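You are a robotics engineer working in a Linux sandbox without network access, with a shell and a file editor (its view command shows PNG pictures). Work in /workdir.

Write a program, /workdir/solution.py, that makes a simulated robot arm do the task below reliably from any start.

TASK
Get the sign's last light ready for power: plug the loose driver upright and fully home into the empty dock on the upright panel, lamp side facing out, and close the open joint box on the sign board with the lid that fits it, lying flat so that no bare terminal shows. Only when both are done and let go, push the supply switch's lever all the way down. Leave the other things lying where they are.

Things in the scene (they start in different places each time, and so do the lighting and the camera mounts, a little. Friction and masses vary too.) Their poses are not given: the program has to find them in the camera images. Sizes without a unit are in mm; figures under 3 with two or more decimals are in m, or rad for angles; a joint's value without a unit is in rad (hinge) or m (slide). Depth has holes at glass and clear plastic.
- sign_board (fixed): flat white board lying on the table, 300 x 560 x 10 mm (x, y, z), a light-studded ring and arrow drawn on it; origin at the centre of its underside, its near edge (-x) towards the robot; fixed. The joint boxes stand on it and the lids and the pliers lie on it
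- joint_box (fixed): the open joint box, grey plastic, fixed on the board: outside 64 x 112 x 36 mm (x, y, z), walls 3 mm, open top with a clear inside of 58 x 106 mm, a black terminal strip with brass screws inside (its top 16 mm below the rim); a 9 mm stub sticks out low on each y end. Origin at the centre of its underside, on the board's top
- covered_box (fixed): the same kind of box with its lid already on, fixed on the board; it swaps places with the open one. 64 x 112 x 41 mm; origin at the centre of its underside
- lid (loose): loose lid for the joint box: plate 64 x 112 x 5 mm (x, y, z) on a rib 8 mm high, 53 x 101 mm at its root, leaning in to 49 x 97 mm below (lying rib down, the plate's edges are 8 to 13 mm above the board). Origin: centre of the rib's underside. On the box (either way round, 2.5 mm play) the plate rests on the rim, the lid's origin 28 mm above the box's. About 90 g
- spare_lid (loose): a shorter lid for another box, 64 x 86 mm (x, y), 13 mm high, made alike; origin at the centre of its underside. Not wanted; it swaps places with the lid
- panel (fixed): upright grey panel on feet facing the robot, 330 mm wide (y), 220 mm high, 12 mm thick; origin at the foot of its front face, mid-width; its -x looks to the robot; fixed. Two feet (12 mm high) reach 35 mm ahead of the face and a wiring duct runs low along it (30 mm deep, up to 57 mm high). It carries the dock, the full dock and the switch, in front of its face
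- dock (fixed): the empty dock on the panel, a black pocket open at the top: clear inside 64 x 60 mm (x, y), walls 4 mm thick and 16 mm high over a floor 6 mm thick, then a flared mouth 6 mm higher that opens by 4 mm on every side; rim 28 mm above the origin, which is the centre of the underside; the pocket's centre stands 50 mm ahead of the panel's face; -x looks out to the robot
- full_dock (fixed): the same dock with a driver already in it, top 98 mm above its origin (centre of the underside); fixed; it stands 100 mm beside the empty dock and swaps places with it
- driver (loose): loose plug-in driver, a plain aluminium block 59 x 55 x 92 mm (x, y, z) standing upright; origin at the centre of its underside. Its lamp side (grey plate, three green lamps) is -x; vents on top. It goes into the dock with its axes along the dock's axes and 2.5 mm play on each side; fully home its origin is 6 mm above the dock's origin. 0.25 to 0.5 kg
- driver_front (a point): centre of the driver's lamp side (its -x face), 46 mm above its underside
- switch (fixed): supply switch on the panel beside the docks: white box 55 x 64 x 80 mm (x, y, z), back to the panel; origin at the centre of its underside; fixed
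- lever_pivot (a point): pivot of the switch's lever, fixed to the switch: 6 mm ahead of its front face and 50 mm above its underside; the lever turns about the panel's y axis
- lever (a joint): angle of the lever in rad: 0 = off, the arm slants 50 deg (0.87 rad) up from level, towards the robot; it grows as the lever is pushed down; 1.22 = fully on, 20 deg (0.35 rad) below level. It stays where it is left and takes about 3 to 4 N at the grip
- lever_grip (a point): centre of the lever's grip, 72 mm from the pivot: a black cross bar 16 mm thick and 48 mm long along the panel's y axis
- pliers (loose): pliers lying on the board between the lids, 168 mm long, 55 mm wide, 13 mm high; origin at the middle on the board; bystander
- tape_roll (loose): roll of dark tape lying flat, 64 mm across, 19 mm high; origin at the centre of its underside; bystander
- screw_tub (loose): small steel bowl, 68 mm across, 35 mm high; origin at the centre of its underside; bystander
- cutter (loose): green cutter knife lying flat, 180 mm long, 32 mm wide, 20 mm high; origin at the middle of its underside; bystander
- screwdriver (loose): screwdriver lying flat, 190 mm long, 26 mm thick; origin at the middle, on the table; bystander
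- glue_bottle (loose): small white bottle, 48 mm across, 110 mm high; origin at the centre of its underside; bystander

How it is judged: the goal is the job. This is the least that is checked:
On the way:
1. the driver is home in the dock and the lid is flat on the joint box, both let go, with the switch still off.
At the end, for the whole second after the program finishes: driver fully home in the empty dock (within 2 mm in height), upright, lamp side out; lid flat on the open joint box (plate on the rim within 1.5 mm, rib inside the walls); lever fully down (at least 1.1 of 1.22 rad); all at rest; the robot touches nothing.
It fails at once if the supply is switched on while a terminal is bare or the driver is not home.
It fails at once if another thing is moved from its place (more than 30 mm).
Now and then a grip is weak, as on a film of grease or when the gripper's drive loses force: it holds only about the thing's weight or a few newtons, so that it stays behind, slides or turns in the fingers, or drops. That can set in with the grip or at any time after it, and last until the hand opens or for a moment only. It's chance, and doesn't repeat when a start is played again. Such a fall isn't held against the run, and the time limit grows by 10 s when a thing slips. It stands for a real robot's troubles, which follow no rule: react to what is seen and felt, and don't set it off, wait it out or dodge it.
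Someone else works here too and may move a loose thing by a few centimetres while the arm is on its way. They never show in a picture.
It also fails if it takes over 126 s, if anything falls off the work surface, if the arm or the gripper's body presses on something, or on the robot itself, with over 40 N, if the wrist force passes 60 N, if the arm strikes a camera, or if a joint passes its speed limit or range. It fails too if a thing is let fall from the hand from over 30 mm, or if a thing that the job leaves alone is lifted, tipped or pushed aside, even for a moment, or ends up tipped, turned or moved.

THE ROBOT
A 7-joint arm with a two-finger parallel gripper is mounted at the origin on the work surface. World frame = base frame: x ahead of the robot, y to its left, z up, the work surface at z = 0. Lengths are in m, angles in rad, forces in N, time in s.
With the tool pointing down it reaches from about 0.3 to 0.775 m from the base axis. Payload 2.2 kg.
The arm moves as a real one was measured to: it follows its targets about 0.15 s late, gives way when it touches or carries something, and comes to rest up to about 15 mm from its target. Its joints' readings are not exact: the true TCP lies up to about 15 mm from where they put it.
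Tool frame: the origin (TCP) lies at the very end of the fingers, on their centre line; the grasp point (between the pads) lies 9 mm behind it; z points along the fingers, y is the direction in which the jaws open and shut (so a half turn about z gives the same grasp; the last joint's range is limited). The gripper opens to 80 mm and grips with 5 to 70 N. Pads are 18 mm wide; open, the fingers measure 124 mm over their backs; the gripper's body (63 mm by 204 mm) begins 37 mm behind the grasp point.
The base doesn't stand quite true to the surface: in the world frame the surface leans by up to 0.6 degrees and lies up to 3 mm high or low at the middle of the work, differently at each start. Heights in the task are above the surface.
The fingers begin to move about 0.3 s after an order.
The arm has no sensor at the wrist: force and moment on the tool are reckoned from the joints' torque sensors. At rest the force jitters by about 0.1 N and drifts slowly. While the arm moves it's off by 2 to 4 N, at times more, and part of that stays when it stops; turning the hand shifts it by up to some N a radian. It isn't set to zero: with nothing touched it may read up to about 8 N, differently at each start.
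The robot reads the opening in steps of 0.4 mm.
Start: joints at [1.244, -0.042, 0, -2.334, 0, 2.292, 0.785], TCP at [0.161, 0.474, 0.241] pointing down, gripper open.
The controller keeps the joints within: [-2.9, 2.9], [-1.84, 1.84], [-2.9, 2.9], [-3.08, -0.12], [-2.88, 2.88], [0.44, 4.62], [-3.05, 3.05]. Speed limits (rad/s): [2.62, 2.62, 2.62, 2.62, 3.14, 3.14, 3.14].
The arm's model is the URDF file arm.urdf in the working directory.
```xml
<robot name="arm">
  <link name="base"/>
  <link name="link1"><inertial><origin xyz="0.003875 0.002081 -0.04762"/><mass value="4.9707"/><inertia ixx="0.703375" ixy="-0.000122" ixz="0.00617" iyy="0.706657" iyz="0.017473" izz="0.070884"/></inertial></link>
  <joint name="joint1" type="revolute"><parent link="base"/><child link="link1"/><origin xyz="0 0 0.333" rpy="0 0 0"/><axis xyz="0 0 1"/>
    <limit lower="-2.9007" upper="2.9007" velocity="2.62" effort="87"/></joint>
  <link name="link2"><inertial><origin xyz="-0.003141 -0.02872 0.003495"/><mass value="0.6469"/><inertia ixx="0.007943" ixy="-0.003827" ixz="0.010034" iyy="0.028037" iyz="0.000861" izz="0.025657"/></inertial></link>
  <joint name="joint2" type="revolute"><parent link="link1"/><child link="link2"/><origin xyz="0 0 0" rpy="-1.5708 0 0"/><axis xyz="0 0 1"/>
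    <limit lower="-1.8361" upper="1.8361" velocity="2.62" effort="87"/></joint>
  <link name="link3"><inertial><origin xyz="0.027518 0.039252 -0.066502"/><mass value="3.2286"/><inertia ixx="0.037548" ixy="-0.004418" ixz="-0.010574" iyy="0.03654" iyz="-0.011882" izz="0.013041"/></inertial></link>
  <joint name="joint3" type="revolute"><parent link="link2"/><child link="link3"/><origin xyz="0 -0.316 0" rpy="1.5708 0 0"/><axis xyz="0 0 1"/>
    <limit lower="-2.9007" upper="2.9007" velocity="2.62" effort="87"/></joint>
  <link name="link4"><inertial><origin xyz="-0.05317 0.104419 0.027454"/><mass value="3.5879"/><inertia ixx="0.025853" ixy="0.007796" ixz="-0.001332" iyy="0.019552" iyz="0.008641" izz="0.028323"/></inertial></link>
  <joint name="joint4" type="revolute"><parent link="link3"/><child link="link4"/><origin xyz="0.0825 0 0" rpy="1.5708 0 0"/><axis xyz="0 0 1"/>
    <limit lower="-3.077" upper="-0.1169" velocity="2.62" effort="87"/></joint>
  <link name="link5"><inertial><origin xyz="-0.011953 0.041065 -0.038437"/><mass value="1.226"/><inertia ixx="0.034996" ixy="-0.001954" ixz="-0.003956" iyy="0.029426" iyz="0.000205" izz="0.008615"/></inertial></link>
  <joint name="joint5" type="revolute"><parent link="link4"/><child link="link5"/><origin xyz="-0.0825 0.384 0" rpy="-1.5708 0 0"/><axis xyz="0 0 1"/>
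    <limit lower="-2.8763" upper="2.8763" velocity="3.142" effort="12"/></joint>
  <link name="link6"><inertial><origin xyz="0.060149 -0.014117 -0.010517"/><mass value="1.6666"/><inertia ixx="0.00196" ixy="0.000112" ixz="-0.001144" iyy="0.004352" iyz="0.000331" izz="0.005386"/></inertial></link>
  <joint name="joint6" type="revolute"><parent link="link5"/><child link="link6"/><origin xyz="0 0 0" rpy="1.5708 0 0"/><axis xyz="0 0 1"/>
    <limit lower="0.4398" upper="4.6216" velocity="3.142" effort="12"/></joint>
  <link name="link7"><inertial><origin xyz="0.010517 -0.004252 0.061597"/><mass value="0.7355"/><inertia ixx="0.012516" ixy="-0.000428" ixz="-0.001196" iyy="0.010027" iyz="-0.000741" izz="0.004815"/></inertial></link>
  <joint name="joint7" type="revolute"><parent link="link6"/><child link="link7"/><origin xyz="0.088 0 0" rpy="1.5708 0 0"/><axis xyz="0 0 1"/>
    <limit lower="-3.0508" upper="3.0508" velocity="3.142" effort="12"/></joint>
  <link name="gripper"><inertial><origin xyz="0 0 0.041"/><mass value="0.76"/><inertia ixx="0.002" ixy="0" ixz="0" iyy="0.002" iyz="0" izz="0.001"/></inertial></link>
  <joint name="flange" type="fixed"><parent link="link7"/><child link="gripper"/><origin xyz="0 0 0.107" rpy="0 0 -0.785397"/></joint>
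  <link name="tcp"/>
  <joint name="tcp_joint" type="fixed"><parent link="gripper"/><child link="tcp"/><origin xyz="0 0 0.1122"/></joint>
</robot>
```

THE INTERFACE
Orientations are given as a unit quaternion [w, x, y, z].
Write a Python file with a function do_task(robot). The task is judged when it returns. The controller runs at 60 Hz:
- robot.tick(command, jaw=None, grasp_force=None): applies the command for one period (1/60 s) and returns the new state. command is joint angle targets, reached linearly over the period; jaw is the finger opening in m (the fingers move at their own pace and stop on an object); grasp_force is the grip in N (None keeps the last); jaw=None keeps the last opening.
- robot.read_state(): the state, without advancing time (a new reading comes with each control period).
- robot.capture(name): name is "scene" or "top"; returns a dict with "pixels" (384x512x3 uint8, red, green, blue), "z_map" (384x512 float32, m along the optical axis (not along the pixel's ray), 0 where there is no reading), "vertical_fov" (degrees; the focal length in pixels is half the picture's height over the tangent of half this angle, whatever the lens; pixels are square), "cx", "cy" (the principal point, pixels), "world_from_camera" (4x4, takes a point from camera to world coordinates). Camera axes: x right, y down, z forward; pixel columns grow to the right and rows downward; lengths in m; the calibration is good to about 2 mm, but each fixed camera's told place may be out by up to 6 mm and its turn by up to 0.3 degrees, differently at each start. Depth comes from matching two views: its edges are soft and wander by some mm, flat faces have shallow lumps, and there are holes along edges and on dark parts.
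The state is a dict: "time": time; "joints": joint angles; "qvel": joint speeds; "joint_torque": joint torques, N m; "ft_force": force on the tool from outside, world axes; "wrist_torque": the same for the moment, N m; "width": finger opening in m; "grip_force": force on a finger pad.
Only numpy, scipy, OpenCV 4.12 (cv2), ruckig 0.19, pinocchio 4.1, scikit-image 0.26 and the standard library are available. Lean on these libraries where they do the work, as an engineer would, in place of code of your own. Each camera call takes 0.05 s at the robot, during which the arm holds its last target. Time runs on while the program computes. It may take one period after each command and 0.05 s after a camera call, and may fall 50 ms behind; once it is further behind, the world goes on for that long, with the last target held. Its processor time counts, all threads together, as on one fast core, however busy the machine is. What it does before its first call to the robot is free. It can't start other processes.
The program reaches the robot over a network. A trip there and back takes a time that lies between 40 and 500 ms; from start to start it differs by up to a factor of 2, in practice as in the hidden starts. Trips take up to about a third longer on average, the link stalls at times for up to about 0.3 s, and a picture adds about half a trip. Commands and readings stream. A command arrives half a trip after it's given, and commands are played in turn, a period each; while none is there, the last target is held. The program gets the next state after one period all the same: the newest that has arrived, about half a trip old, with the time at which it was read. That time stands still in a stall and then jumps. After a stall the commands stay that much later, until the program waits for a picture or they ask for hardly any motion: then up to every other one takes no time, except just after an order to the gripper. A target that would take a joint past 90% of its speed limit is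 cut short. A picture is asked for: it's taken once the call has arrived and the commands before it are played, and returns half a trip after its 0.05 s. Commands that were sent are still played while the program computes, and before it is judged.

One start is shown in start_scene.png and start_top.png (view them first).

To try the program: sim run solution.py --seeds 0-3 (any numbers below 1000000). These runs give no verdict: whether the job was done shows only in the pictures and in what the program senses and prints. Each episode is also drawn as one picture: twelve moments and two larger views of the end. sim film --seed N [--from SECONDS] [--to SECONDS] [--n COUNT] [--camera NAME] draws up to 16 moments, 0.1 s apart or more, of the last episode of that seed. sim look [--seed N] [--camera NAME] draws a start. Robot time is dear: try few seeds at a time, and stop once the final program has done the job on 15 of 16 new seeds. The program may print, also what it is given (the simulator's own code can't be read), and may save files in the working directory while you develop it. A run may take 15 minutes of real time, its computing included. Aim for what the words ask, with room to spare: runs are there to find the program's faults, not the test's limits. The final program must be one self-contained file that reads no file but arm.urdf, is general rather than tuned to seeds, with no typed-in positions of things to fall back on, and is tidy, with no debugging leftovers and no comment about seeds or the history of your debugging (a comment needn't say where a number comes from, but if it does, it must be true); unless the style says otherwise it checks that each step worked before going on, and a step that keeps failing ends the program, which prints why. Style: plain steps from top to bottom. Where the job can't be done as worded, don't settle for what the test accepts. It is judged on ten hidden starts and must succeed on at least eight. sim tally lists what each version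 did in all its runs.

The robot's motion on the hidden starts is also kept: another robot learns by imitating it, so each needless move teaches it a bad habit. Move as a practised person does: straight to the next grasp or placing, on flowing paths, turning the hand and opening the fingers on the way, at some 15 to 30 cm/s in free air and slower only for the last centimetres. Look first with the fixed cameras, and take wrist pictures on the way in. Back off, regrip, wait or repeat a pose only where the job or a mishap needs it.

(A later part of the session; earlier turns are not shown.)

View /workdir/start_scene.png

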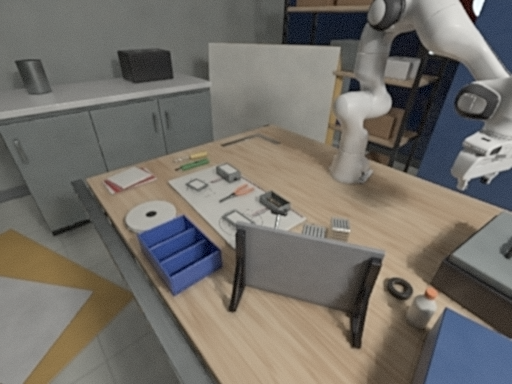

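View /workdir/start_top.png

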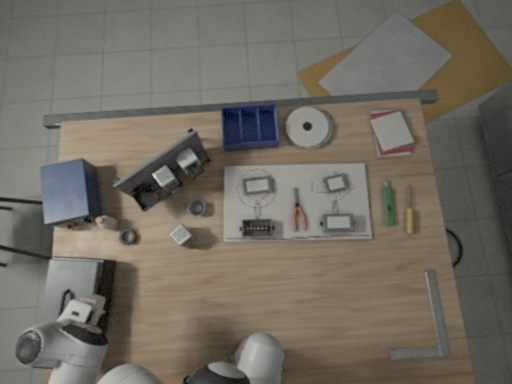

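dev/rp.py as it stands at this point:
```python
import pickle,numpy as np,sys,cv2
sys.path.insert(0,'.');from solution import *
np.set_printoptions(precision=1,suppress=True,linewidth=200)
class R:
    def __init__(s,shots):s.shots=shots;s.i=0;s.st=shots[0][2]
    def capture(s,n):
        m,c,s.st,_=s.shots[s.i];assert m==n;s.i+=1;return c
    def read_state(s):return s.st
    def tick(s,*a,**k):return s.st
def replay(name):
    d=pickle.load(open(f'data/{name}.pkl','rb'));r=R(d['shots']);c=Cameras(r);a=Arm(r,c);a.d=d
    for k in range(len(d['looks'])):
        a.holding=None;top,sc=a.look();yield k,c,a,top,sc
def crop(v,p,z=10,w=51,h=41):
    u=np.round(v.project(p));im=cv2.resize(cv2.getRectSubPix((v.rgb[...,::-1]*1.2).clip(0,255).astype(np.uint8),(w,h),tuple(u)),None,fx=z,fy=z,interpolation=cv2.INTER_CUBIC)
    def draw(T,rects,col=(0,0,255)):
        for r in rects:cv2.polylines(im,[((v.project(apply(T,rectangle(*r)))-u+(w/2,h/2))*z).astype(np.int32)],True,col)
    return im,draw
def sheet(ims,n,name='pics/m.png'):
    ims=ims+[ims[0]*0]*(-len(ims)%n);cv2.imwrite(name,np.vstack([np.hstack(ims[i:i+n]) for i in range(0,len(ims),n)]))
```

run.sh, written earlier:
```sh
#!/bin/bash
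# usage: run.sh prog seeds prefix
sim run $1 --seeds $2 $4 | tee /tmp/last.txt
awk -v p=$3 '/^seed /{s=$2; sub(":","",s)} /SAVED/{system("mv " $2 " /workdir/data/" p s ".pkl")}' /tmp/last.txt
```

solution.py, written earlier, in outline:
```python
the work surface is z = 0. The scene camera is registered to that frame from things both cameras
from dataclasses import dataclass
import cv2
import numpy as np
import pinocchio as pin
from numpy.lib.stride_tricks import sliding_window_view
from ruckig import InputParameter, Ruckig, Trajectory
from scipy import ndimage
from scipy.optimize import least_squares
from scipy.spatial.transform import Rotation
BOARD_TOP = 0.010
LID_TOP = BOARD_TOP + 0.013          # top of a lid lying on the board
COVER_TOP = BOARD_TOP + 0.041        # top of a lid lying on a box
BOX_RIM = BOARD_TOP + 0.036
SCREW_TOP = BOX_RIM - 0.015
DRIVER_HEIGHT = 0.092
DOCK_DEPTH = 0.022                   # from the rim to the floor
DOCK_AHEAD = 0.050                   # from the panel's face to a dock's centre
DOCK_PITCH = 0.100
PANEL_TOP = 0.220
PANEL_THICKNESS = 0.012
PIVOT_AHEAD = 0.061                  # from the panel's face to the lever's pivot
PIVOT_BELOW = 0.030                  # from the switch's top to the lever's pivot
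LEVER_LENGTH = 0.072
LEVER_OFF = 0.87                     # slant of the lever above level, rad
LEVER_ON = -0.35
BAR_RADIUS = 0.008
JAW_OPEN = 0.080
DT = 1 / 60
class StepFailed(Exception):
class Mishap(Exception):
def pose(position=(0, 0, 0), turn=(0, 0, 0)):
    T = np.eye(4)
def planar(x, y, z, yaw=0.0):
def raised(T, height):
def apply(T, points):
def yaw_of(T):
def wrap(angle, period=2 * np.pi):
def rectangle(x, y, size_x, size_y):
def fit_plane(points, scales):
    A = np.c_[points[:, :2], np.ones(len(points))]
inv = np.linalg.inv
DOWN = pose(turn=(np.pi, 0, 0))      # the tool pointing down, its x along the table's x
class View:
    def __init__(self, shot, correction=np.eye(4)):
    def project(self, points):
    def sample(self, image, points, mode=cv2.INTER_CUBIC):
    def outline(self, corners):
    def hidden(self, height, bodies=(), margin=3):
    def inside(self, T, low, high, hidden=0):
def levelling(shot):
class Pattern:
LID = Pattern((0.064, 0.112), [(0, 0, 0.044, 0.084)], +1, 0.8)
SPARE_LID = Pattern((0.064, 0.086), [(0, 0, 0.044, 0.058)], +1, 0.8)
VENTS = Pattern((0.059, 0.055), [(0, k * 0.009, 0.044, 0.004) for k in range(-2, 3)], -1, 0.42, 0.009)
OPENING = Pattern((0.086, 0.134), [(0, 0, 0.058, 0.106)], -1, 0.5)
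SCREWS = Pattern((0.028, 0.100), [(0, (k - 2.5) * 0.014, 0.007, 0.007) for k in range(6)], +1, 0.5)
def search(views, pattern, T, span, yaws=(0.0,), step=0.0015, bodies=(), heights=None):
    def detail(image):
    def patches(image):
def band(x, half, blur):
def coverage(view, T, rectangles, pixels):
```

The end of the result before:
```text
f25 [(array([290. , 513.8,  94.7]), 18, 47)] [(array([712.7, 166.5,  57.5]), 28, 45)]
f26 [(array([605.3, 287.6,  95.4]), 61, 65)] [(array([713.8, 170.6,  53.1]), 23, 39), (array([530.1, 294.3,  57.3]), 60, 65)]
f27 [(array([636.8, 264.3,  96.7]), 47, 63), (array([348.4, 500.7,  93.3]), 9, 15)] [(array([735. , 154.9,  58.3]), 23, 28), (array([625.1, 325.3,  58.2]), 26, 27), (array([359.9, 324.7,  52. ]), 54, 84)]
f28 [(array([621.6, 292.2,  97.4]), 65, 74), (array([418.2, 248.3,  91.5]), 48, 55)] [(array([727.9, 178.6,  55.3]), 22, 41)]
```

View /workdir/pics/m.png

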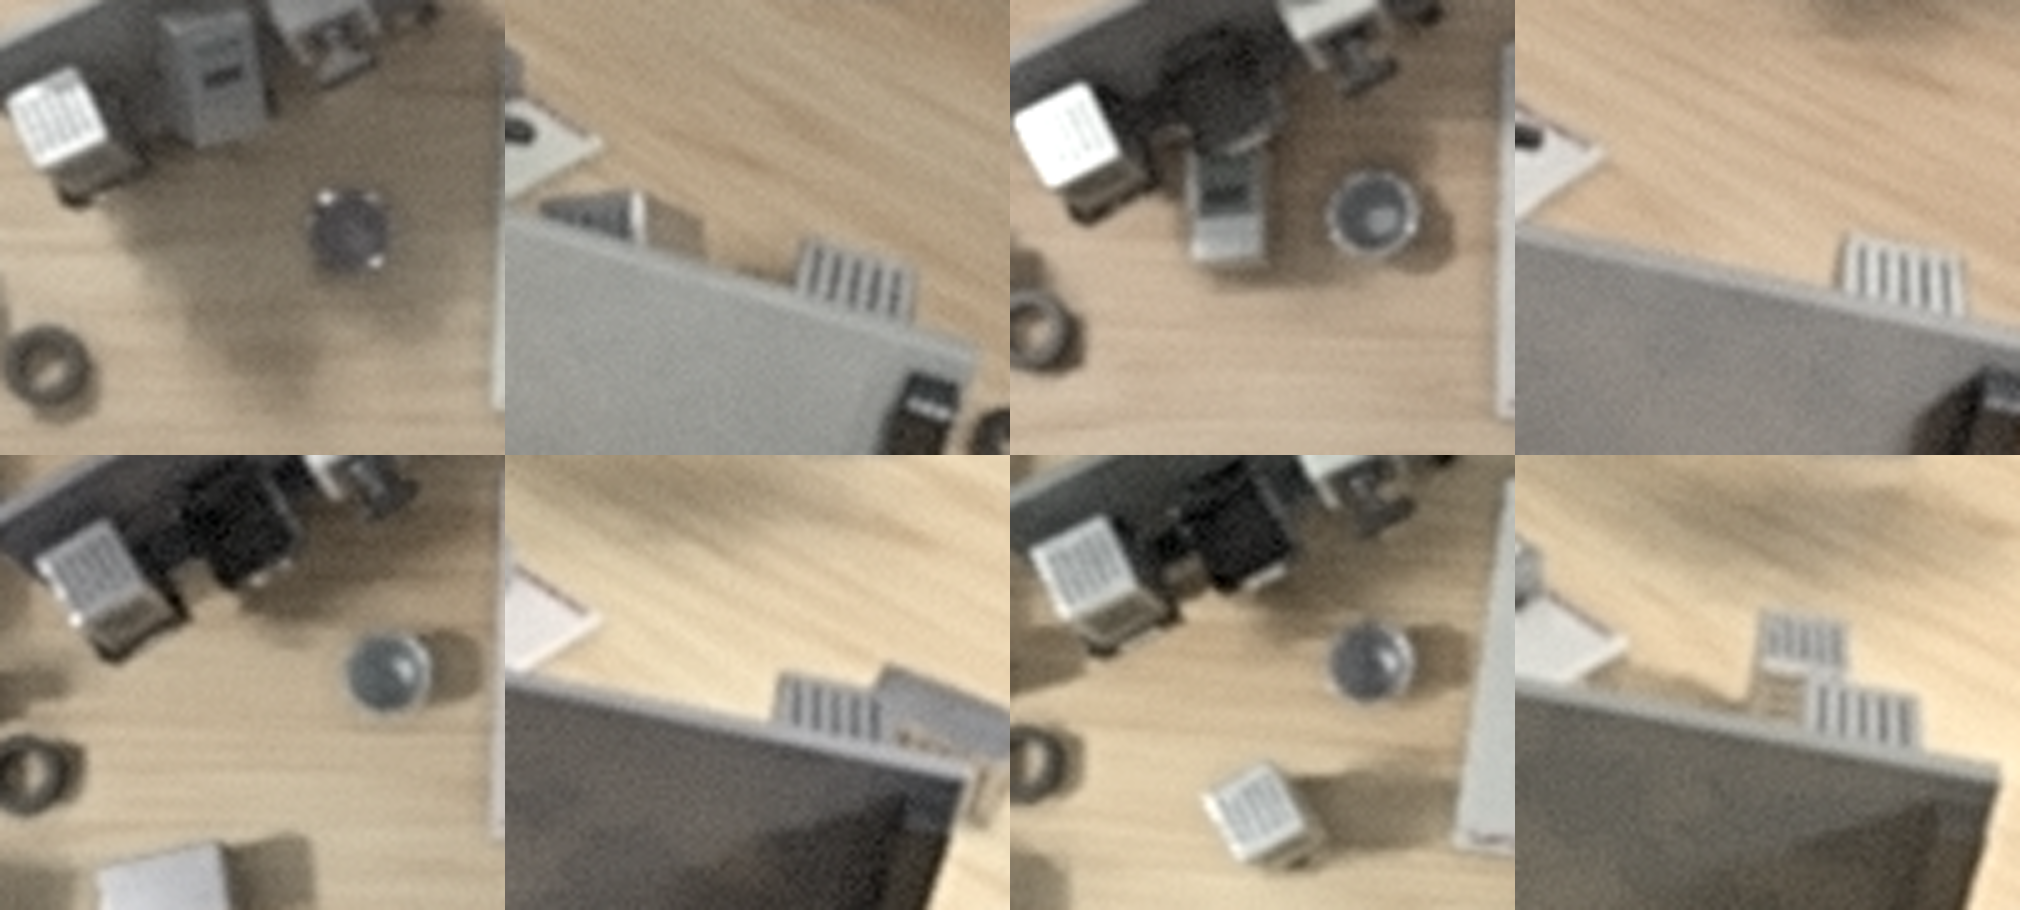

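```bash
cd /workdir; cat > dev/t15.py <<'E'
import sys,glob;sys.path.insert(0,'dev');from rp import *;import solution as S
o=S.search;L=[]
def se(*a,**k):
    r=o(*a,**k)
    if a[1] is VENTS:L.append('%.2f(%.0f)'%(r[0],np.degrees(yaw_of(r[1]))))
    return r
S.search=se
def tint(v,T,sg):
    y,z=np.meshgrid(np.linspace(-.016,.016,9),np.linspace(-.02,-.05,9));P=apply(T,np.dstack([0*y+sg*.0295,y,z]))
    ok=v.sample(v.hidden(T[2,3],margin=5),P,cv2.INTER_NEAREST)==0;c=v.sample(v.rgb,P)[ok]
    tab=v.rgb[(abs(v.height)<.004)&(np.linalg.norm(v.points[...,:2]-T[:2,3],axis=2)<.25)];w=lambda c:np.median(np.log((c[:,0]+1)/(c[:,2]+1)))
    lab=v.sample(v.rgb,apply(cam.cover,np.dstack([y,y.T,0*y]))).reshape(-1,3)
    return ok.sum(),round(float((w(c)-w(lab))/(w(tab)-w(lab))),2) if ok.sum()>5 else None
for n in sys.argv[1:]:
    L.clear()
    if n[0]=='s':
        d=pickle.load(open(f'data/{n}.pkl','rb'));sh=[(k,d[k][0],d['s'],0) for k in('top','scene')]
    else:
        sh=pickle.load(open(f'data/{n}.pkl','rb'))['shots']
        if n[0]=='l':sh=sh[-2:]
    try:cam=Cameras(R(sh))
    except StepFailed as e:print(n,e,L);continue
    print(n,tint(View(sh[1][1],cam.corrections['scene']),cam.driver,1),*L)
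E
python dev/t15.py f28 l0 l1 s{0..15} r{16..24} f25 f26 f27
```

```text
f28 the driver is not to be seen ['0.24(-54)', '0.24(-54)', '0.00(-17)']
l0 (np.int64(50), 0.48) 0.26(34) 0.63(25) 0.71(22) 0.26(34) 0.01(169) 0.63(25) 0.79(25) 0.67(-147) 0.87(-147)
l1 (np.int64(17), -0.04) 0.26(64) 0.54(6) 0.65(6) 0.26(64) 0.00(-94) 0.54(6) 0.63(6) 0.61(-154) 0.81(-154)
s0 (np.int64(61), 0.92) 0.21(62) 0.74(35) 0.78(35) 0.21(62) 0.00(167) 0.74(35) 0.79(35) 0.67(27) 0.89(27)
s1 (np.int64(37), 0.55) 0.26(-57) 0.56(18) 0.71(19) 0.26(-57) 0.00(-79) 0.56(18) 0.66(18) 0.59(24) 0.86(24)
s2 (np.int64(70), 0.99) 0.26(31) 0.51(12) 0.68(12) 0.26(31) 0.00(76) 0.51(12) 0.75(12) 0.59(28) 0.88(28)
s3 (np.int64(62), 0.76) 0.23(35) 0.58(32) 0.65(31) 0.23(35) 0.00(170) 0.58(32) 0.67(32) 0.54(-151) 0.83(22)
s4 (np.int64(81), 0.95) 0.21(28) 0.46(5) 0.44(2) 0.21(28) 0.00(-32) 0.46(5) 0.60(12) 0.61(28) 0.92(28)
s5 (np.int64(81), 0.79) 0.22(143) 0.67(21) 0.79(19) 0.22(143) 0.00(165) 0.67(21) 0.87(21) 0.68(-149) 0.87(-149)
s6 (np.int64(1), None) 0.27(119) 0.66(34) 0.81(35) 0.27(119) 0.00(89) 0.66(34) 0.76(34) 0.67(30) 0.88(22)
s7 (np.int64(33), 0.8) 0.26(30) 0.64(28) 0.80(28) 0.26(30) 0.01(67) 0.64(28) 0.83(28) 0.63(27) 0.86(27)
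s8 (np.int64(0), None) 0.24(35) 0.59(19) 0.71(19) 0.24(35) 0.03(170) 0.59(19) 0.72(19) 0.71(29) 0.90(29)
s9 (np.int64(17), 0.93) 0.27(-65) 0.71(-149) 0.78(29) 0.27(-65) 0.00(-65) 0.71(-149) 0.77(-149) 0.64(36) 0.86(29)
s10 (np.int64(49), 0.78) 0.21(99) 0.50(20) 0.75(19) 0.21(99) 0.00(92) 0.50(20) 0.73(20) 0.55(30) 0.89(30)
s11 (np.int64(35), 0.83) 0.26(140) 0.65(29) 0.77(27) 0.26(140) 0.00(65) 0.65(29) 0.80(29) 0.71(31) 0.80(31)
s12 (np.int64(81), 0.83) 0.24(-41) 0.64(32) 0.83(29) 0.24(-41) 0.00(-94) 0.64(32) 0.73(32) 0.62(25) 0.89(25)
s13 (np.int64(53), 0.78) 0.27(29) 0.58(23) 0.76(22) 0.27(29) 0.00(96) 0.58(23) 0.86(23) 0.67(31) 0.91(31)
s14 (np.int64(9), 0.75) 0.27(57) 0.53(13) 0.71(10) 0.27(57) 0.02(65) 0.53(13) 0.83(13) 0.67(29) 0.83(-159)
s15 (np.int64(4), None) 0.28(-33) 0.50(17) 0.71(16) 0.28(-33) 0.00(-70) 0.50(17) 0.68(17) 0.58(-151) 0.81(22)
r16 (np.int64(41), 0.72) 0.21(-146) 0.47(-4) 0.66(-3) 0.21(-146) 0.00(-108) 0.47(-4) 0.71(4) 0.63(29) 0.92(29)
r17 (np.int64(0), None) 0.25(-43) 0.59(12) 0.80(11) 0.25(-43) 0.00(-21) 0.59(12) 0.86(12) 0.65(25) 0.90(25)
r18 (np.int64(78), 0.83) 0.25(28) 0.52(29) 0.63(29) 0.25(28) 0.00(88) 0.52(29) 0.65(29) 0.63(29) 0.78(29)
r19 (np.int64(62), 0.69) 0.51(-1) 0.56(-2) 0.51(-1) 0.76(6) 0.69(27) 0.90(27)
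r20 (np.int64(18), 0.86) 0.27(32) 0.65(24) 0.74(26) 0.27(32) 0.00(-58) 0.65(24) 0.74(24) 0.68(30) 0.91(30)
r21 (np.int64(54), 1.04) 0.29(-81) 0.65(16) 0.65(16) 0.29(-81) 0.00(-149) 0.65(16) 0.69(16) 0.73(29) 0.74(29)
r22 (np.int64(20), 0.87) 0.66(41) 0.73(39) 0.66(41) 0.66(41) 0.60(-151) 0.90(-151)
r23 (np.int64(27), 0.77) 0.22(-53) 0.56(-152) 0.77(29) 0.22(-53) 0.01(-8) 0.56(-152) 0.76(-152) 0.71(30) 0.86(30)
r24 (np.int64(24), 0.92) 0.33(133) 0.51(9) 0.65(4) 0.33(133) 0.00(163) 0.51(9) 0.86(9) 0.65(26) 0.86(26)
f25 (np.int64(50), 0.58) 0.23(131) 0.61(38) 0.69(36) 0.23(131) 0.00(161) 0.61(38) 0.72(30) 0.64(29) 0.87(29)
f26 (np.int64(32), 0.92) 0.22(106) 0.54(13) 0.82(10) 0.22(106) 0.00(-14) 0.54(13) 0.87(13) 0.61(26) 0.88(26)
f27 (np.int64(0), None) 0.38(-41) 0.57(34) 0.59(32) 0.38(-41) 0.08(41) 0.57(34) 0.57(34) 0.62(35) 0.82(35)
```

```bash
cd /workdir && cat -n solution.py | sed -n 1,480p
```

```bash
cd /workdir && cat -n solution.py | sed -n 481,1000p
```

```bash
cd /workdir && ls dev data; cat dev/run.sh dev/rec.py dev/fault.py dev/rp.py dev/t15.py dev/edl.py dev/t14.py dev/t10.py
```

```text
     1	"""Plug the driver into the empty dock, put the lid on the open joint box, switch the supply on.
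     2	
     3	All poses are 4x4 transforms in the table frame: the top camera's world frame, levelled so that
     4	the work surface is z = 0. The scene camera is registered to that frame from things both cameras
     5	see, and the arm from the round cap on its wrist, which the top camera sees at every stop.
     6	"""
     7	from dataclasses import dataclass
     8	
     9	import cv2
    10	import numpy as np
    11	import pinocchio as pin
    12	from numpy.lib.stride_tricks import sliding_window_view
    13	from ruckig import InputParameter, Ruckig, Trajectory
    14	from scipy import ndimage
    15	from scipy.optimize import least_squares
    16	from scipy.spatial.transform import Rotation
    17	
    18	cv2.setNumThreads(1)
    19	
    20	# ---------------------------------------------------------------------------- sizes (m)
    21	
    22	BOARD_TOP = 0.010
    23	LID_TOP = BOARD_TOP + 0.013          # top of a lid lying on the board
    24	COVER_TOP = BOARD_TOP + 0.041        # top of a lid lying on a box
    25	BOX_RIM = BOARD_TOP + 0.036
    26	SCREW_TOP = BOX_RIM - 0.015
    27	DRIVER_HEIGHT = 0.092
    28	DOCK_DEPTH = 0.022                   # from the rim to the floor
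    29	DOCK_AHEAD = 0.050                   # from the panel's face to a dock's centre
    30	DOCK_PITCH = 0.100
    31	PANEL_TOP = 0.220
    32	PANEL_THICKNESS = 0.012
    33	PIVOT_AHEAD = 0.061                  # from the panel's face to the lever's pivot
    34	PIVOT_BELOW = 0.030                  # from the switch's top to the lever's pivot
    35	LEVER_LENGTH = 0.072
    36	LEVER_OFF = 0.87                     # slant of the lever above level, rad
    37	LEVER_ON = -0.35
    38	BAR_RADIUS = 0.008
    39	JAW_OPEN = 0.080
    40	DT = 1 / 60
    41	
    42	
    43	class StepFailed(Exception):
    44	    """A step can't be completed; the message says why."""
    45	
    46	
    47	class Mishap(Exception):
    48	    """A part is not where it should be; it has to be found and fetched again."""
    49	
    50	
    51	# ---------------------------------------------------------------------------- geometry
    52	
    53	def pose(position=(0, 0, 0), turn=(0, 0, 0)):
    54	    T = np.eye(4)
    55	    T[:3, :3] = pin.exp3(np.array(turn, float))
    56	    T[:3, 3] = position
    57	    return T
    58	
    59	
    60	def planar(x, y, z, yaw=0.0):
    61	    return pose((x, y, z), (0, 0, yaw))
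    62	
    63	
    64	def raised(T, height):
    65	    return pose((0, 0, height)) @ T
    66	
    67	
    68	def apply(T, points):
    69	    return points @ T[:3, :3].T + T[:3, 3]
    70	
    71	
    72	def yaw_of(T):
    73	    return np.arctan2(T[1, 0], T[0, 0])
    74	
    75	
    76	def wrap(angle, period=2 * np.pi):
    77	    return (angle + period / 2) % period - period / 2
    78	
    79	
    80	def rectangle(x, y, size_x, size_y):
    81	    return np.array([[x + i * size_x / 2, y + j * size_y / 2, 0] for i, j in ((-1, -1), (1, -1), (1, 1), (-1, 1))])
    82	
    83	
    84	def fit_plane(points, scales):
    85	    """Robust z = a x + b y + c, refitted at each of the falling outlier scales."""
    86	    A = np.c_[points[:, :2], np.ones(len(points))]
    87	    plane = np.array([0, 0, np.median(points[:, 2])])
    88	    for scale in scales:
    89	        weight = np.exp(-0.25 * ((points[:, 2] - A @ plane) / scale) ** 2)
    90	        plane = np.linalg.lstsq(A * weight[:, None], points[:, 2] * weight, rcond=None)[0]
    91	    return plane
    92	
    93	
    94	inv = np.linalg.inv
    95	DOWN = pose(turn=(np.pi, 0, 0))      # the tool pointing down, its x along the table's x
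    96	
    97	
    98	# ---------------------------------------------------------------------------- pictures
    99	
   100	class View:
   101	    """One picture with its depth as points in the table frame (NaN where there is none)."""
   102	
   103	    def __init__(self, shot, correction=np.eye(4)):
   104	        self.rgb = shot["pixels"].astype(np.float32)
   105	        self.grey = cv2.cvtColor(self.rgb, cv2.COLOR_RGB2GRAY)
   106	        rows, columns = self.grey.shape
   107	        self.focal = rows / 2 / np.tan(np.radians(shot["vertical_fov"]) / 2)
   108	        self.centre = np.array([shot["cx"], shot["cy"]])
   109	        self.camera = correction @ shot["world_from_camera"]
   110	        z = np.where(shot["z_map"] > 0, shot["z_map"], np.float32("nan"))
   111	        u = ((np.arange(columns) - self.centre[0]) / self.focal).astype(np.float32)
   112	        v = ((np.arange(rows) - self.centre[1]) / self.focal).astype(np.float32)
   113	        self.points = cv2.transform(cv2.merge([u * z, v[:, None] * z, z]), self.camera[:3])
   114	        self.height = self.points[..., 2].copy()
   115	
   116	    def project(self, points):
   117	        local = apply(inv(self.camera), points)
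   118	        return local[..., :2] / local[..., 2:] * self.focal + self.centre
   119	
   120	    def sample(self, image, points, mode=cv2.INTER_CUBIC):
   121	        return cv2.remap(image, self.project(points).astype(np.float32), None, mode, borderMode=cv2.BORDER_REPLICATE)
   122	
   123	    def outline(self, corners):
   124	        """Mask of the pixels that a convex body covers."""
   125	        mask = np.zeros(self.grey.shape, np.uint8)
   126	        cv2.fillConvexPoly(mask, cv2.convexHull(np.round(self.project(corners) * 16).astype(np.int32)), 1, shift=4)
   127	        return mask
   128	
   129	    def hidden(self, height, bodies=(), margin=3):
   130	        """Mask of the pixels in which something higher, or one of the bodies, is in the way."""
   131	        mask = (self.height > height + 0.02).astype(np.uint8)
   132	        for corners in bodies:
   133	            mask |= self.outline(corners)
   134	        return cv2.dilate(mask, np.ones((margin, margin), np.uint8))
   135	
   136	    def inside(self, T, low, high, hidden=0):
   137	        """The depth points, in frame T, that lie within a box of that frame."""
   138	        corners = np.array([[x, y, z] for x in (low[0], high[0]) for y in (low[1], high[1]) for z in (low[2], high[2])])
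   139	        local = apply(inv(T), self.points[self.outline(apply(T, corners)) > hidden])
   140	        return local[np.all((local > low) & (local < high), axis=1)]
   141	
   142	
   143	def levelling(shot):
   144	    """The correction that puts the work surface at z = 0 in this camera."""
   145	    points = View(shot).points[::3, ::3].reshape(-1, 3)
   146	    points = points[(np.abs(points[:, 2]) < 0.03) & (np.hypot(points[:, 0], points[:, 1]) < 0.9)]
   147	    a, b, c = fit_plane(points, (0.008, 0.005) + (0.003,) * 6)
   148	    return pose(turn=(-b, a, 0)) @ pose((0, 0, -c))
   149	
   150	
   151	@dataclass
   152	class Pattern:
   153	    """A flat face with rectangular marks (x, y, size x, size y), lighter (+1) or darker (-1)."""
   154	    size: tuple
   155	    marks: list
   156	    sign: int
   157	    least: float                     # correlation from which a match is believed
   158	    stripes: float = 0.0             # pitch along y, if the marks repeat
   159	
   160	
   161	LID = Pattern((0.064, 0.112), [(0, 0, 0.044, 0.084)], +1, 0.8)
   162	SPARE_LID = Pattern((0.064, 0.086), [(0, 0, 0.044, 0.058)], +1, 0.8)
   163	VENTS = Pattern((0.059, 0.055), [(0, k * 0.009, 0.044, 0.004) for k in range(-2, 3)], -1, 0.42, 0.009)
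   164	OPENING = Pattern((0.086, 0.134), [(0, 0, 0.058, 0.106)], -1, 0.5)
   165	SCREWS = Pattern((0.028, 0.100), [(0, (k - 2.5) * 0.014, 0.007, 0.007) for k in range(6)], +1, 0.5)
   166	
   167	
   168	def search(views, pattern, T, span, yaws=(0.0,), step=0.0015, bodies=(), heights=None):
   169	    """Best masked correlation of a pattern in the plane of T, within span of it: (score, pose).
   170	
   171	    With heights (low, high), only places that the first view shows at such a height are tried.
   172	    """
   173	    reach = int(np.hypot(*pattern.size) / 2 / step) - 1
   174	    nx, ny = (np.broadcast_to(span, 2) / step).astype(int)
   175	    x, y = np.mgrid[-nx - reach:nx + reach + 1, -ny - reach:ny + reach + 1] * step
   176	    grid = apply(T, np.dstack([x, y, 0 * x]))
   177	    centres = grid[reach:-reach, reach:-reach]
   178	    tried = np.ones(centres.shape[:2], bool)
   179	    if heights:
   180	        height = views[0].sample(views[0].height, grid, cv2.INTER_NEAREST)
   181	        outside = cv2.blur(((height < heights[0]) | (height > heights[1])).astype(np.float32), (int(0.04 / step),) * 2)
   182	        tried = outside[reach:-reach, reach:-reach] < 0.3
   183	        if not tried.any():
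   184	            return 0.0, T
   185	
   186	    def detail(image):
   187	        if not pattern.stripes:
   188	            return image
   189	        return image - ndimage.gaussian_filter(image, 0.3 * pattern.stripes / step, truncate=3, axes=(-2, -1))
   190	
   191	    def patches(image):
   192	        return sliding_window_view(image, (2 * reach + 1,) * 2)[tried].reshape(tried.sum(), -1)
   193	
   194	    x, y = (np.mgrid[-reach:reach + 1, -reach:reach + 1] * step).astype(np.float32)
   195	    turn = np.array(yaws, np.float32)[:, None, None]
   196	    a, b = x * np.cos(turn) + y * np.sin(turn), y * np.cos(turn) - x * np.sin(turn)
   197	    window = (np.abs(a) < pattern.size[0] / 2 - 0.003) & (np.abs(b) < pattern.size[1] / 2 - 0.003)
   198	    window = window.reshape(len(yaws), -1).T.astype(np.float32)
   199	    marks = sum(band(a - cx, sx / 2, 0.0025) * band(b - cy, sy / 2, 0.0025) for cx, cy, sx, sy in pattern.marks)
   200	    kernel = pattern.sign * detail(marks).reshape(len(yaws), -1).T * window
   201	    kernel -= window * kernel.sum(0) / window.sum(0)
   202	
   203	    total = weight = 0
   204	    for view in views:
   205	        seen = 1 - view.sample(view.hidden(T[2, 3], bodies), grid, cv2.INTER_NEAREST).astype(np.float32)
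   206	        image = detail(view.sample(view.grey, grid))
   207	        if pattern.stripes:
   208	            image = 8 * np.tanh(image / 8)           # glints on the edges must not outweigh the faint stripes
   209	        n, sum_k, sum_kk = np.hsplit(patches(seen) @ np.hstack([window, kernel, kernel ** 2]), 3)
   210	        image = patches((image - image.mean()) * seen)
   211	        sum_i, sum_ik = np.hsplit(image @ np.hstack([window, kernel]), 2)
   212	        n = np.maximum(n, 1)
   213	        var_i = np.maximum(np.square(image, out=image) @ window - sum_i ** 2 / n, 4 * n)
   214	        var_k = np.maximum(sum_kk - sum_k ** 2 / n, 1e-3)
   215	        share = var_k / (kernel ** 2).sum(0)
   216	        total = total + share * (sum_ik - sum_i * sum_k / n) / np.sqrt(var_i * var_k)
   217	        weight = weight + share
   218	    score = total / np.maximum(weight, 0.3)
   219	    place, turn = np.unravel_index(score.argmax(), score.shape)
   220	    return float(score.max()), pose(centres[tried][place] - T[:3, 3]) @ T @ planar(0, 0, 0, yaws[turn])
   221	
   222	
   223	def band(x, half, blur):
   224	    return (np.tanh(0.85 * (x + half) / blur) - np.tanh(0.85 * (x - half) / blur)) / 2
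   225	
   226	
   227	def coverage(view, T, rectangles, pixels):
   228	    """How much of each pixel each rectangle in the plane of T covers, blurred as by the lens."""
   229	    corners = view.project(apply(T, np.array([rectangle(*r) for r in rectangles])))
   230	    edges = np.roll(corners, -1, axis=1) - corners
   231	    normals = edges[..., ::-1] * (1, -1) / np.linalg.norm(edges, axis=-1, keepdims=True)
   232	    side = np.tanh(0.95 * (normals @ pixels.T - (normals * corners).sum(-1, keepdims=True)))
   233	    return (np.maximum(side[:, 0] + side[:, 2], 0) * np.maximum(side[:, 1] + side[:, 3], 0) / 4).T
   234	
   235	
   236	def face_pixels(view, T, size, hidden):
   237	    rows, columns = np.nonzero(view.outline(apply(T, rectangle(0, 0, *size))) > hidden)
   238	    return np.c_[columns, rows].astype(float), (rows, columns)
   239	
   240	
   241	def face_model(view, pattern, T, pixels):
   242	    """Columns that explain a face's picture: its marks and its ground, both shaded, and its four surroundings."""
   243	    sx, sy = pattern.size
   244	    around = [(s * (sx / 2 + 0.02), 0, 0.04, 0.3) for s in (-1, 1)] + [(0, s * (sy / 2 + 0.02), 0.3, 0.04) for s in (-1, 1)]
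   245	    shading = np.c_[np.ones(len(pixels)), (pixels - pixels.mean(0)) / 10]
   246	    marks = coverage(view, T, pattern.marks, pixels).sum(1, keepdims=True)
   247	    shaded = (1, 1, 1) if len(pattern.marks) == 1 else (1, 0, 0)      # on narrow marks, shading would pass for a shift
   248	    return np.c_[marks * shading * shaded, shading, coverage(view, T, around, pixels)]
   249	
   250	
   251	def pick_stripe(views, pattern, T, bodies):
   252	    """Repeating marks also match one pitch to the side; the face's edges tell which match is right."""
   253	    candidates = [T @ pose((0, k * pattern.stripes, 0)) for k in (-1, 0, 1)]
   254	    misfit = np.zeros(3)
   255	    for view in views:
   256	        size = (pattern.marks[0][2] - 0.004, pattern.size[1] + 2 * pattern.stripes)
   257	        pixels, index = face_pixels(view, T, size, view.hidden(T[2, 3], bodies))
   258	        if len(pixels) < 30:
   259	            continue
   260	        rims = [(0, s * (pattern.size[1] / 2 - 0.001), 0.3, 0.002) for s in (-1, 1)]
   261	        for k, candidate in enumerate(candidates):
   262	            A = np.c_[face_model(view, pattern, candidate, pixels), coverage(view, candidate, rims, pixels)]
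   263	            residual = view.rgb[index] - A @ np.linalg.lstsq(A, view.rgb[index], rcond=1e-4)[0]
   264	            misfit[k] += np.log1p((residual / 5) ** 2).sum()
   265	    return candidates[misfit.argmin()]
   266	
   267	
   268	def refine(views, pattern, T, bodies=()):
   269	    """Sub-pixel fit of a pattern in the plane of T: (pose, covariance of x, y and yaw in that pose)."""
   270	    unit = np.array([0.001, 0.001, 0.01])
   271	    hidden = [view.hidden(T[2, 3], bodies) for view in views]
   272	    for iteration in range(5):
   273	        if iteration in (0, 2):
   274	            windows = [face_pixels(view, T, np.subtract(pattern.size, 0.005), h) for view, h in zip(views, hidden)]
   275	        information, gradient = np.eye(3) * 0.01, np.zeros(3)
   276	        for view, (pixels, index) in zip(views, windows):
   277	            if len(pixels) < 30:
   278	                continue
   279	            A, grey = face_model(view, pattern, T, pixels), view.grey[index]
   280	            ridge = np.eye(A.shape[1]) * 1e-4
   281	            weight = np.ones(len(grey))
   282	            for _ in range(2):
   283	                colours = np.linalg.solve(A.T * weight @ A + ridge, A.T * weight @ grey)
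   284	                residual = grey - A @ colours
   285	                weight = 1 / (1 + (residual / 6) ** 2)
   286	            J = np.array([coverage(view, T @ planar(x, y, 0, yaw), pattern.marks, pixels).sum(1) - A[:, 0]
   287	                          for x, y, yaw in np.diag(unit * 0.2)]).T * (A[:, 3:6] @ colours[:3])[:, None] / 0.2
   288	            J -= A @ np.linalg.solve(A.T * weight @ A + ridge, A.T * weight @ J)
   289	            noise = 3 * np.mean(residual ** 2)       # neighbouring pixels err together
   290	            information += J.T * weight @ J / noise
   291	            gradient += J.T * weight @ residual / noise
   292	        x, y, yaw = np.linalg.solve(information, gradient) * unit
   293	        T = T @ planar(x, y, 0, yaw)
   294	    return T, inv(information) * np.outer(unit, unit)
   295	
   296	
   297	def locate(views, pattern, T, span, yaws=(0.0,), bodies=(), **options):
   298	    """Search for a pattern and refine the find: (pose, covariance), or None."""
   299	    score, T = search(views, pattern, T, span, yaws, bodies=bodies, **options)
   300	    if score < pattern.least:
   301	        return None
   302	    if 0 < pattern.stripes < 2 * np.min(span):
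   303	        T = pick_stripe(views, pattern, T, bodies)
   304	    return refine(views, pattern, T, bodies)
   305	
   306	
   307	def measure_shift(view, pattern, T, span, bodies):
   308	    """How far a face lies from T in this view, as equations [A | b] in units of their errors, or None."""
   309	    half = np.array(pattern.size) / 2 - 0.009
   310	    points = view.inside(T, (*-half, -0.035), (*half, 0.015), view.hidden(T[2, 3], bodies, margin=5))
   311	    height = np.median(points[:, 2]) if len(points) > 15 else 0.0
   312	    found = locate([view], pattern, T @ pose((0, 0, height if abs(height) > 0.005 else 0)), span, bodies=bodies)
   313	    if found is None:
   314	        return None
   315	    seen, covariance = found
   316	    ray = apply(inv(T), view.camera[:3, 3])
   317	    A = inv(np.linalg.cholesky(covariance[:2, :2] + np.eye(2) * 0.0007 ** 2)) @ np.c_[np.eye(2), -ray[:2] / ray[2]]
   318	    height_error = 0.002 if len(points) > 15 else 0.005
   319	    return np.vstack([np.c_[A, A @ (inv(T) @ seen)[:3, 3]], np.array([0, 0, 1, height]) / height_error])
   320	
   321	
   322	def solve_shift(equations):
   323	    """Least-squares shift and its squared misfit."""
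   324	    A, b = np.hsplit(np.vstack(equations), [3])
   325	    shift = np.linalg.lstsq(A, b, rcond=None)[0]
   326	    return shift[:, 0], np.sum((A @ shift - b) ** 2)
   327	
   328	
   329	def plateaus(view, low, high):
   330	    """Patches within reach whose tops lie between two heights: (pose, short side, long side)."""
   331	    height = cv2.medianBlur(np.nan_to_num(view.height), 3)
   332	    radius = np.hypot(view.points[..., 0], view.points[..., 1])
   333	    mask = ((height > low) & (height < high) & (radius > 0.28) & (radius < 0.82)).astype(np.uint8)
   334	    count, labels = cv2.connectedComponents(cv2.morphologyEx(mask, cv2.MORPH_OPEN, np.ones((5, 5), np.uint8)))
   335	    for label, box in enumerate(ndimage.find_objects(labels), 1):
   336	        points = view.points[box][labels[box] == label]
   337	        (x, y), (a, b), angle = cv2.minAreaRect(points[:, :2] * 1000)
   338	        yaw = np.radians(angle if a < b else angle + 90)
   339	        yield planar(x / 1000, y / 1000, np.median(points[:, 2]), yaw), min(a, b) / 1000, max(a, b) / 1000
   340	
   341	
   342	# ---------------------------------------------------------------------------- finding the things
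   343	
   344	BOARD_SPAN = (0.15, 0.28)
   345	ON_BOARD = (LID_TOP - 0.007, LID_TOP + 0.008)
   346	ON_BOX = (COVER_TOP - 0.010, COVER_TOP + 0.010)
   347	HALF_TURN = np.arange(-0.5, 0.5, 1 / 24) * np.pi
   348	
   349	
   350	def flat_at(T, height):
   351	    """T set level at a height, turned by half a turn if need be so that its x points away from the robot."""
   352	    bearing = np.arctan2(T[1, 3], T[0, 3])
   353	    return planar(T[0, 3], T[1, 3], height, bearing + wrap(yaw_of(T) - bearing, np.pi))
   354	
   355	
   356	def required(found, name):
   357	    if found is None:
   358	        raise StepFailed(f"the {name} is not to be seen")
   359	    return found
   360	
   361	
   362	def find_board(top):
   363	    """Rough pose of the sign board: the large patch within reach that stands just above the table."""
   364	    for T, short, long in plateaus(top, BOARD_TOP / 2, COVER_TOP + 0.01):
   365	        if short > 0.25 and long > 0.5:
   366	            return T
   367	    raise StepFailed("the sign board is not to be seen")
   368	
   369	
   370	def find_label(top, pattern, around, heights, name):
   371	    """A lid on the board, by its label, in the level plane of a pose."""
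   372	    T = required(locate([top], pattern, around, BOARD_SPAN, HALF_TURN, step=0.004, heights=heights), name)[0]
   373	    return flat_at(T, T[2, 3])
   374	
   375	
   376	def find_vents(views, low, high, bodies=()):
   377	    """The top of a driver standing with it between two heights, or None."""
   378	    finds = []
   379	    for T, short, long in plateaus(views[0], low, high):
   380	        if 0.032 < short and long < 0.075:
   381	            faces = [view.inside(T, (-0.015, -0.015, -0.012), (0.015, 0.015, 0.012))[:, 2] for view in views]
   382	            height = T[2, 3] + np.mean([np.median(face) for face in faces if len(face) > 10] or 0)
   383	            T = flat_at(T, DRIVER_HEIGHT if abs(height - DRIVER_HEIGHT) < 0.005 else height)
   384	            finds += [search([view], VENTS, T, 0.012, HALF_TURN, bodies=bodies) for view in views]
   385	    score, T = max(finds, key=lambda find: find[0], default=(0, None))
   386	    if score < VENTS.least:
   387	        return None
   388	    return refine(views, VENTS, pick_stripe(views, VENTS, flat_at(T, T[2, 3]), bodies), bodies)[0]
   389	
   390	
   391	def find_open_box(top, board, cover):
   392	    """Pose of a lid lying on the open box, from the dark opening and its row of screws."""
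   393	    score, T = search([top], OPENING, planar(*board[:2, 3], BOX_RIM, yaw_of(cover)), BOARD_SPAN, step=0.004,
   394	                      heights=(BOARD_TOP + 0.005, COVER_TOP))
   395	    found = locate([top], SCREWS, flat_at(T, SCREW_TOP), 0.009) if score > OPENING.least else None
   396	    return planar(*required(found, "open joint box")[0][:2, 3], COVER_TOP, yaw_of(cover))
   397	
   398	
   399	def register(scene, landmarks):
   400	    """The shift, turn and depth scale that make the scene camera agree with the top camera's landmarks."""
   401	    pairs = []
   402	
   403	    def correction(x):
   404	        foot = scene.camera[:3, 3] * (1, 1, 0)
   405	        return pose(foot) @ planar(x[0] * 0.007, x[1] * 0.007, 0, x[2] * 0.005) @ np.diag([1 + x[3] * 0.006] * 3 + [1]) @ pose(-foot)
   406	
   407	    def residual(x):
   408	        return np.concatenate([x] + [root @ (inv(T) @ correction(x) @ seen)[:2, 3] for T, seen, root in pairs])
   409	
   410	    x = np.zeros(4)
   411	    for pattern, T in landmarks:
   412	        span, step = (0.012, 0.0015) if pattern.stripes else (0.024, 0.003)
   413	        found = locate([scene], pattern, planar(*(inv(correction(x)) @ T)[:2, 3], T[2, 3], yaw_of(T)), span, step=step)
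   414	        if found is not None:
   415	            seen, covariance = found
   416	            pairs.append((T, seen, inv(np.linalg.cholesky(covariance[:2, :2] + np.eye(2) * 0.0007 ** 2))))
   417	            x = least_squares(residual, x, loss="soft_l1", f_scale=2).x
   418	    if len(pairs) < 2:
   419	        raise StepFailed("the two cameras share too few landmarks")
   420	    return correction(x)
   421	
   422	
   423	def find_panel(scene, docked):
   424	    """Frame on the panel's front face behind the docked driver, from the panel's broad back."""
   425	    T = flat_at(docked, 0) @ pose((DOCK_AHEAD + PANEL_THICKNESS, 0, 0))
   426	    for reach in (0.04, 0.008):
   427	        points = scene.inside(T, (-reach, -0.2, 0.04), (reach, 0.2, PANEL_TOP - 0.025))
   428	        if len(points) < 500:
   429	            raise StepFailed("the panel is not to be seen")
   430	        slope, lean, offset = fit_plane(points[:, [1, 2, 0]], (0.02, 0.01, 0.004, 0.002, 0.002))
   431	        T = T @ planar(offset + lean * np.median(points[:, 2]), 0, 0, -np.arctan(slope))
   432	    return T @ pose((-PANEL_THICKNESS, (inv(T) @ docked)[1, 3], 0))
   433	
   434	
   435	def find_empty_dock(top, panel, docked):
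   436	    """Pose of a driver's top when it is home in the empty dock, on either side of the full one."""
   437	    floor = docked[2, 3] - DRIVER_HEIGHT
   438	    places = [panel @ pose((-DOCK_AHEAD, side * DOCK_PITCH, floor)) for side in (-1, 1)]
   439	    counts = [len(top.inside(T, (-0.025, -0.025, -0.01), (0.025, 0.025, 0.012))) for T in places]
   440	    if max(counts) < 30:
   441	        raise StepFailed("the empty dock is not to be seen")
   442	    return raised(places[np.argmax(counts)], DRIVER_HEIGHT)
   443	
   444	
   445	def find_pivot(top, panel, docked):
   446	    """Frame at the lever's pivot, from the top of the switch: the wide shelf that is not a dock."""
   447	    points = top.inside(panel, (-0.042, -0.33, docked[2, 3] - 0.06), (-0.015, 0.33, PANEL_TOP))
   448	    points = points[np.abs(points[:, 1]) > 0.05]
   449	    if len(points) < 40:
   450	        raise StepFailed("the switch is not to be seen")
   451	    y = np.median(points[:, 1])
   452	    height = np.median(points[np.abs(points[:, 1] - y) < 0.02, 2])
   453	    y = np.mean(np.percentile(points[np.abs(points[:, 2] - height) < 0.01, 1], (5, 95)))
   454	    return panel @ pose((-PIVOT_AHEAD, y, height - PIVOT_BELOW))
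   455	
   456	
   457	class Cameras:
   458	    """Both fixed cameras, and the scene as they show it at the start."""
   459	
   460	    def __init__(self, robot):
   461	        self.robot = robot
   462	        top_shot = robot.capture("top")
   463	        started = robot.read_state()["time"]
   464	        scene_shot = robot.capture("scene")
   465	        self.delay = np.clip(robot.read_state()["time"] - started, 0.2, 0.8)     # a little over a round trip
   466	        self.corrections = {"top": levelling(top_shot), "scene": levelling(scene_shot)}
   467	        top = View(top_shot, self.corrections["top"])
   468	        self.top_position = top.camera[:3, 3]
   469	
   470	        self.board = board = find_board(top)
   471	        self.cover = find_label(top, LID, flat_at(board, COVER_TOP), ON_BOX, "covered box")
   472	        self.lid = find_label(top, LID, flat_at(board, LID_TOP), ON_BOARD, "lid")
   473	        self.spare = find_label(top, SPARE_LID, flat_at(board, LID_TOP), ON_BOARD, "spare lid")
   474	        self.box = find_open_box(top, board, self.cover)
   475	        standing = (DRIVER_HEIGHT - 0.012, DRIVER_HEIGHT + 0.010)
   476	        landmarks = [(LID, self.cover), (LID, self.lid), (SPARE_LID, self.spare), (VENTS, find_vents([top], *standing))]
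   477	        landmarks = [(pattern, T) for pattern, T in landmarks if T is not None]
   478	        self.corrections["scene"] = register(View(scene_shot, self.corrections["scene"]), landmarks) @ self.corrections["scene"]
   479	        scene = View(scene_shot, self.corrections["scene"])
   480
```

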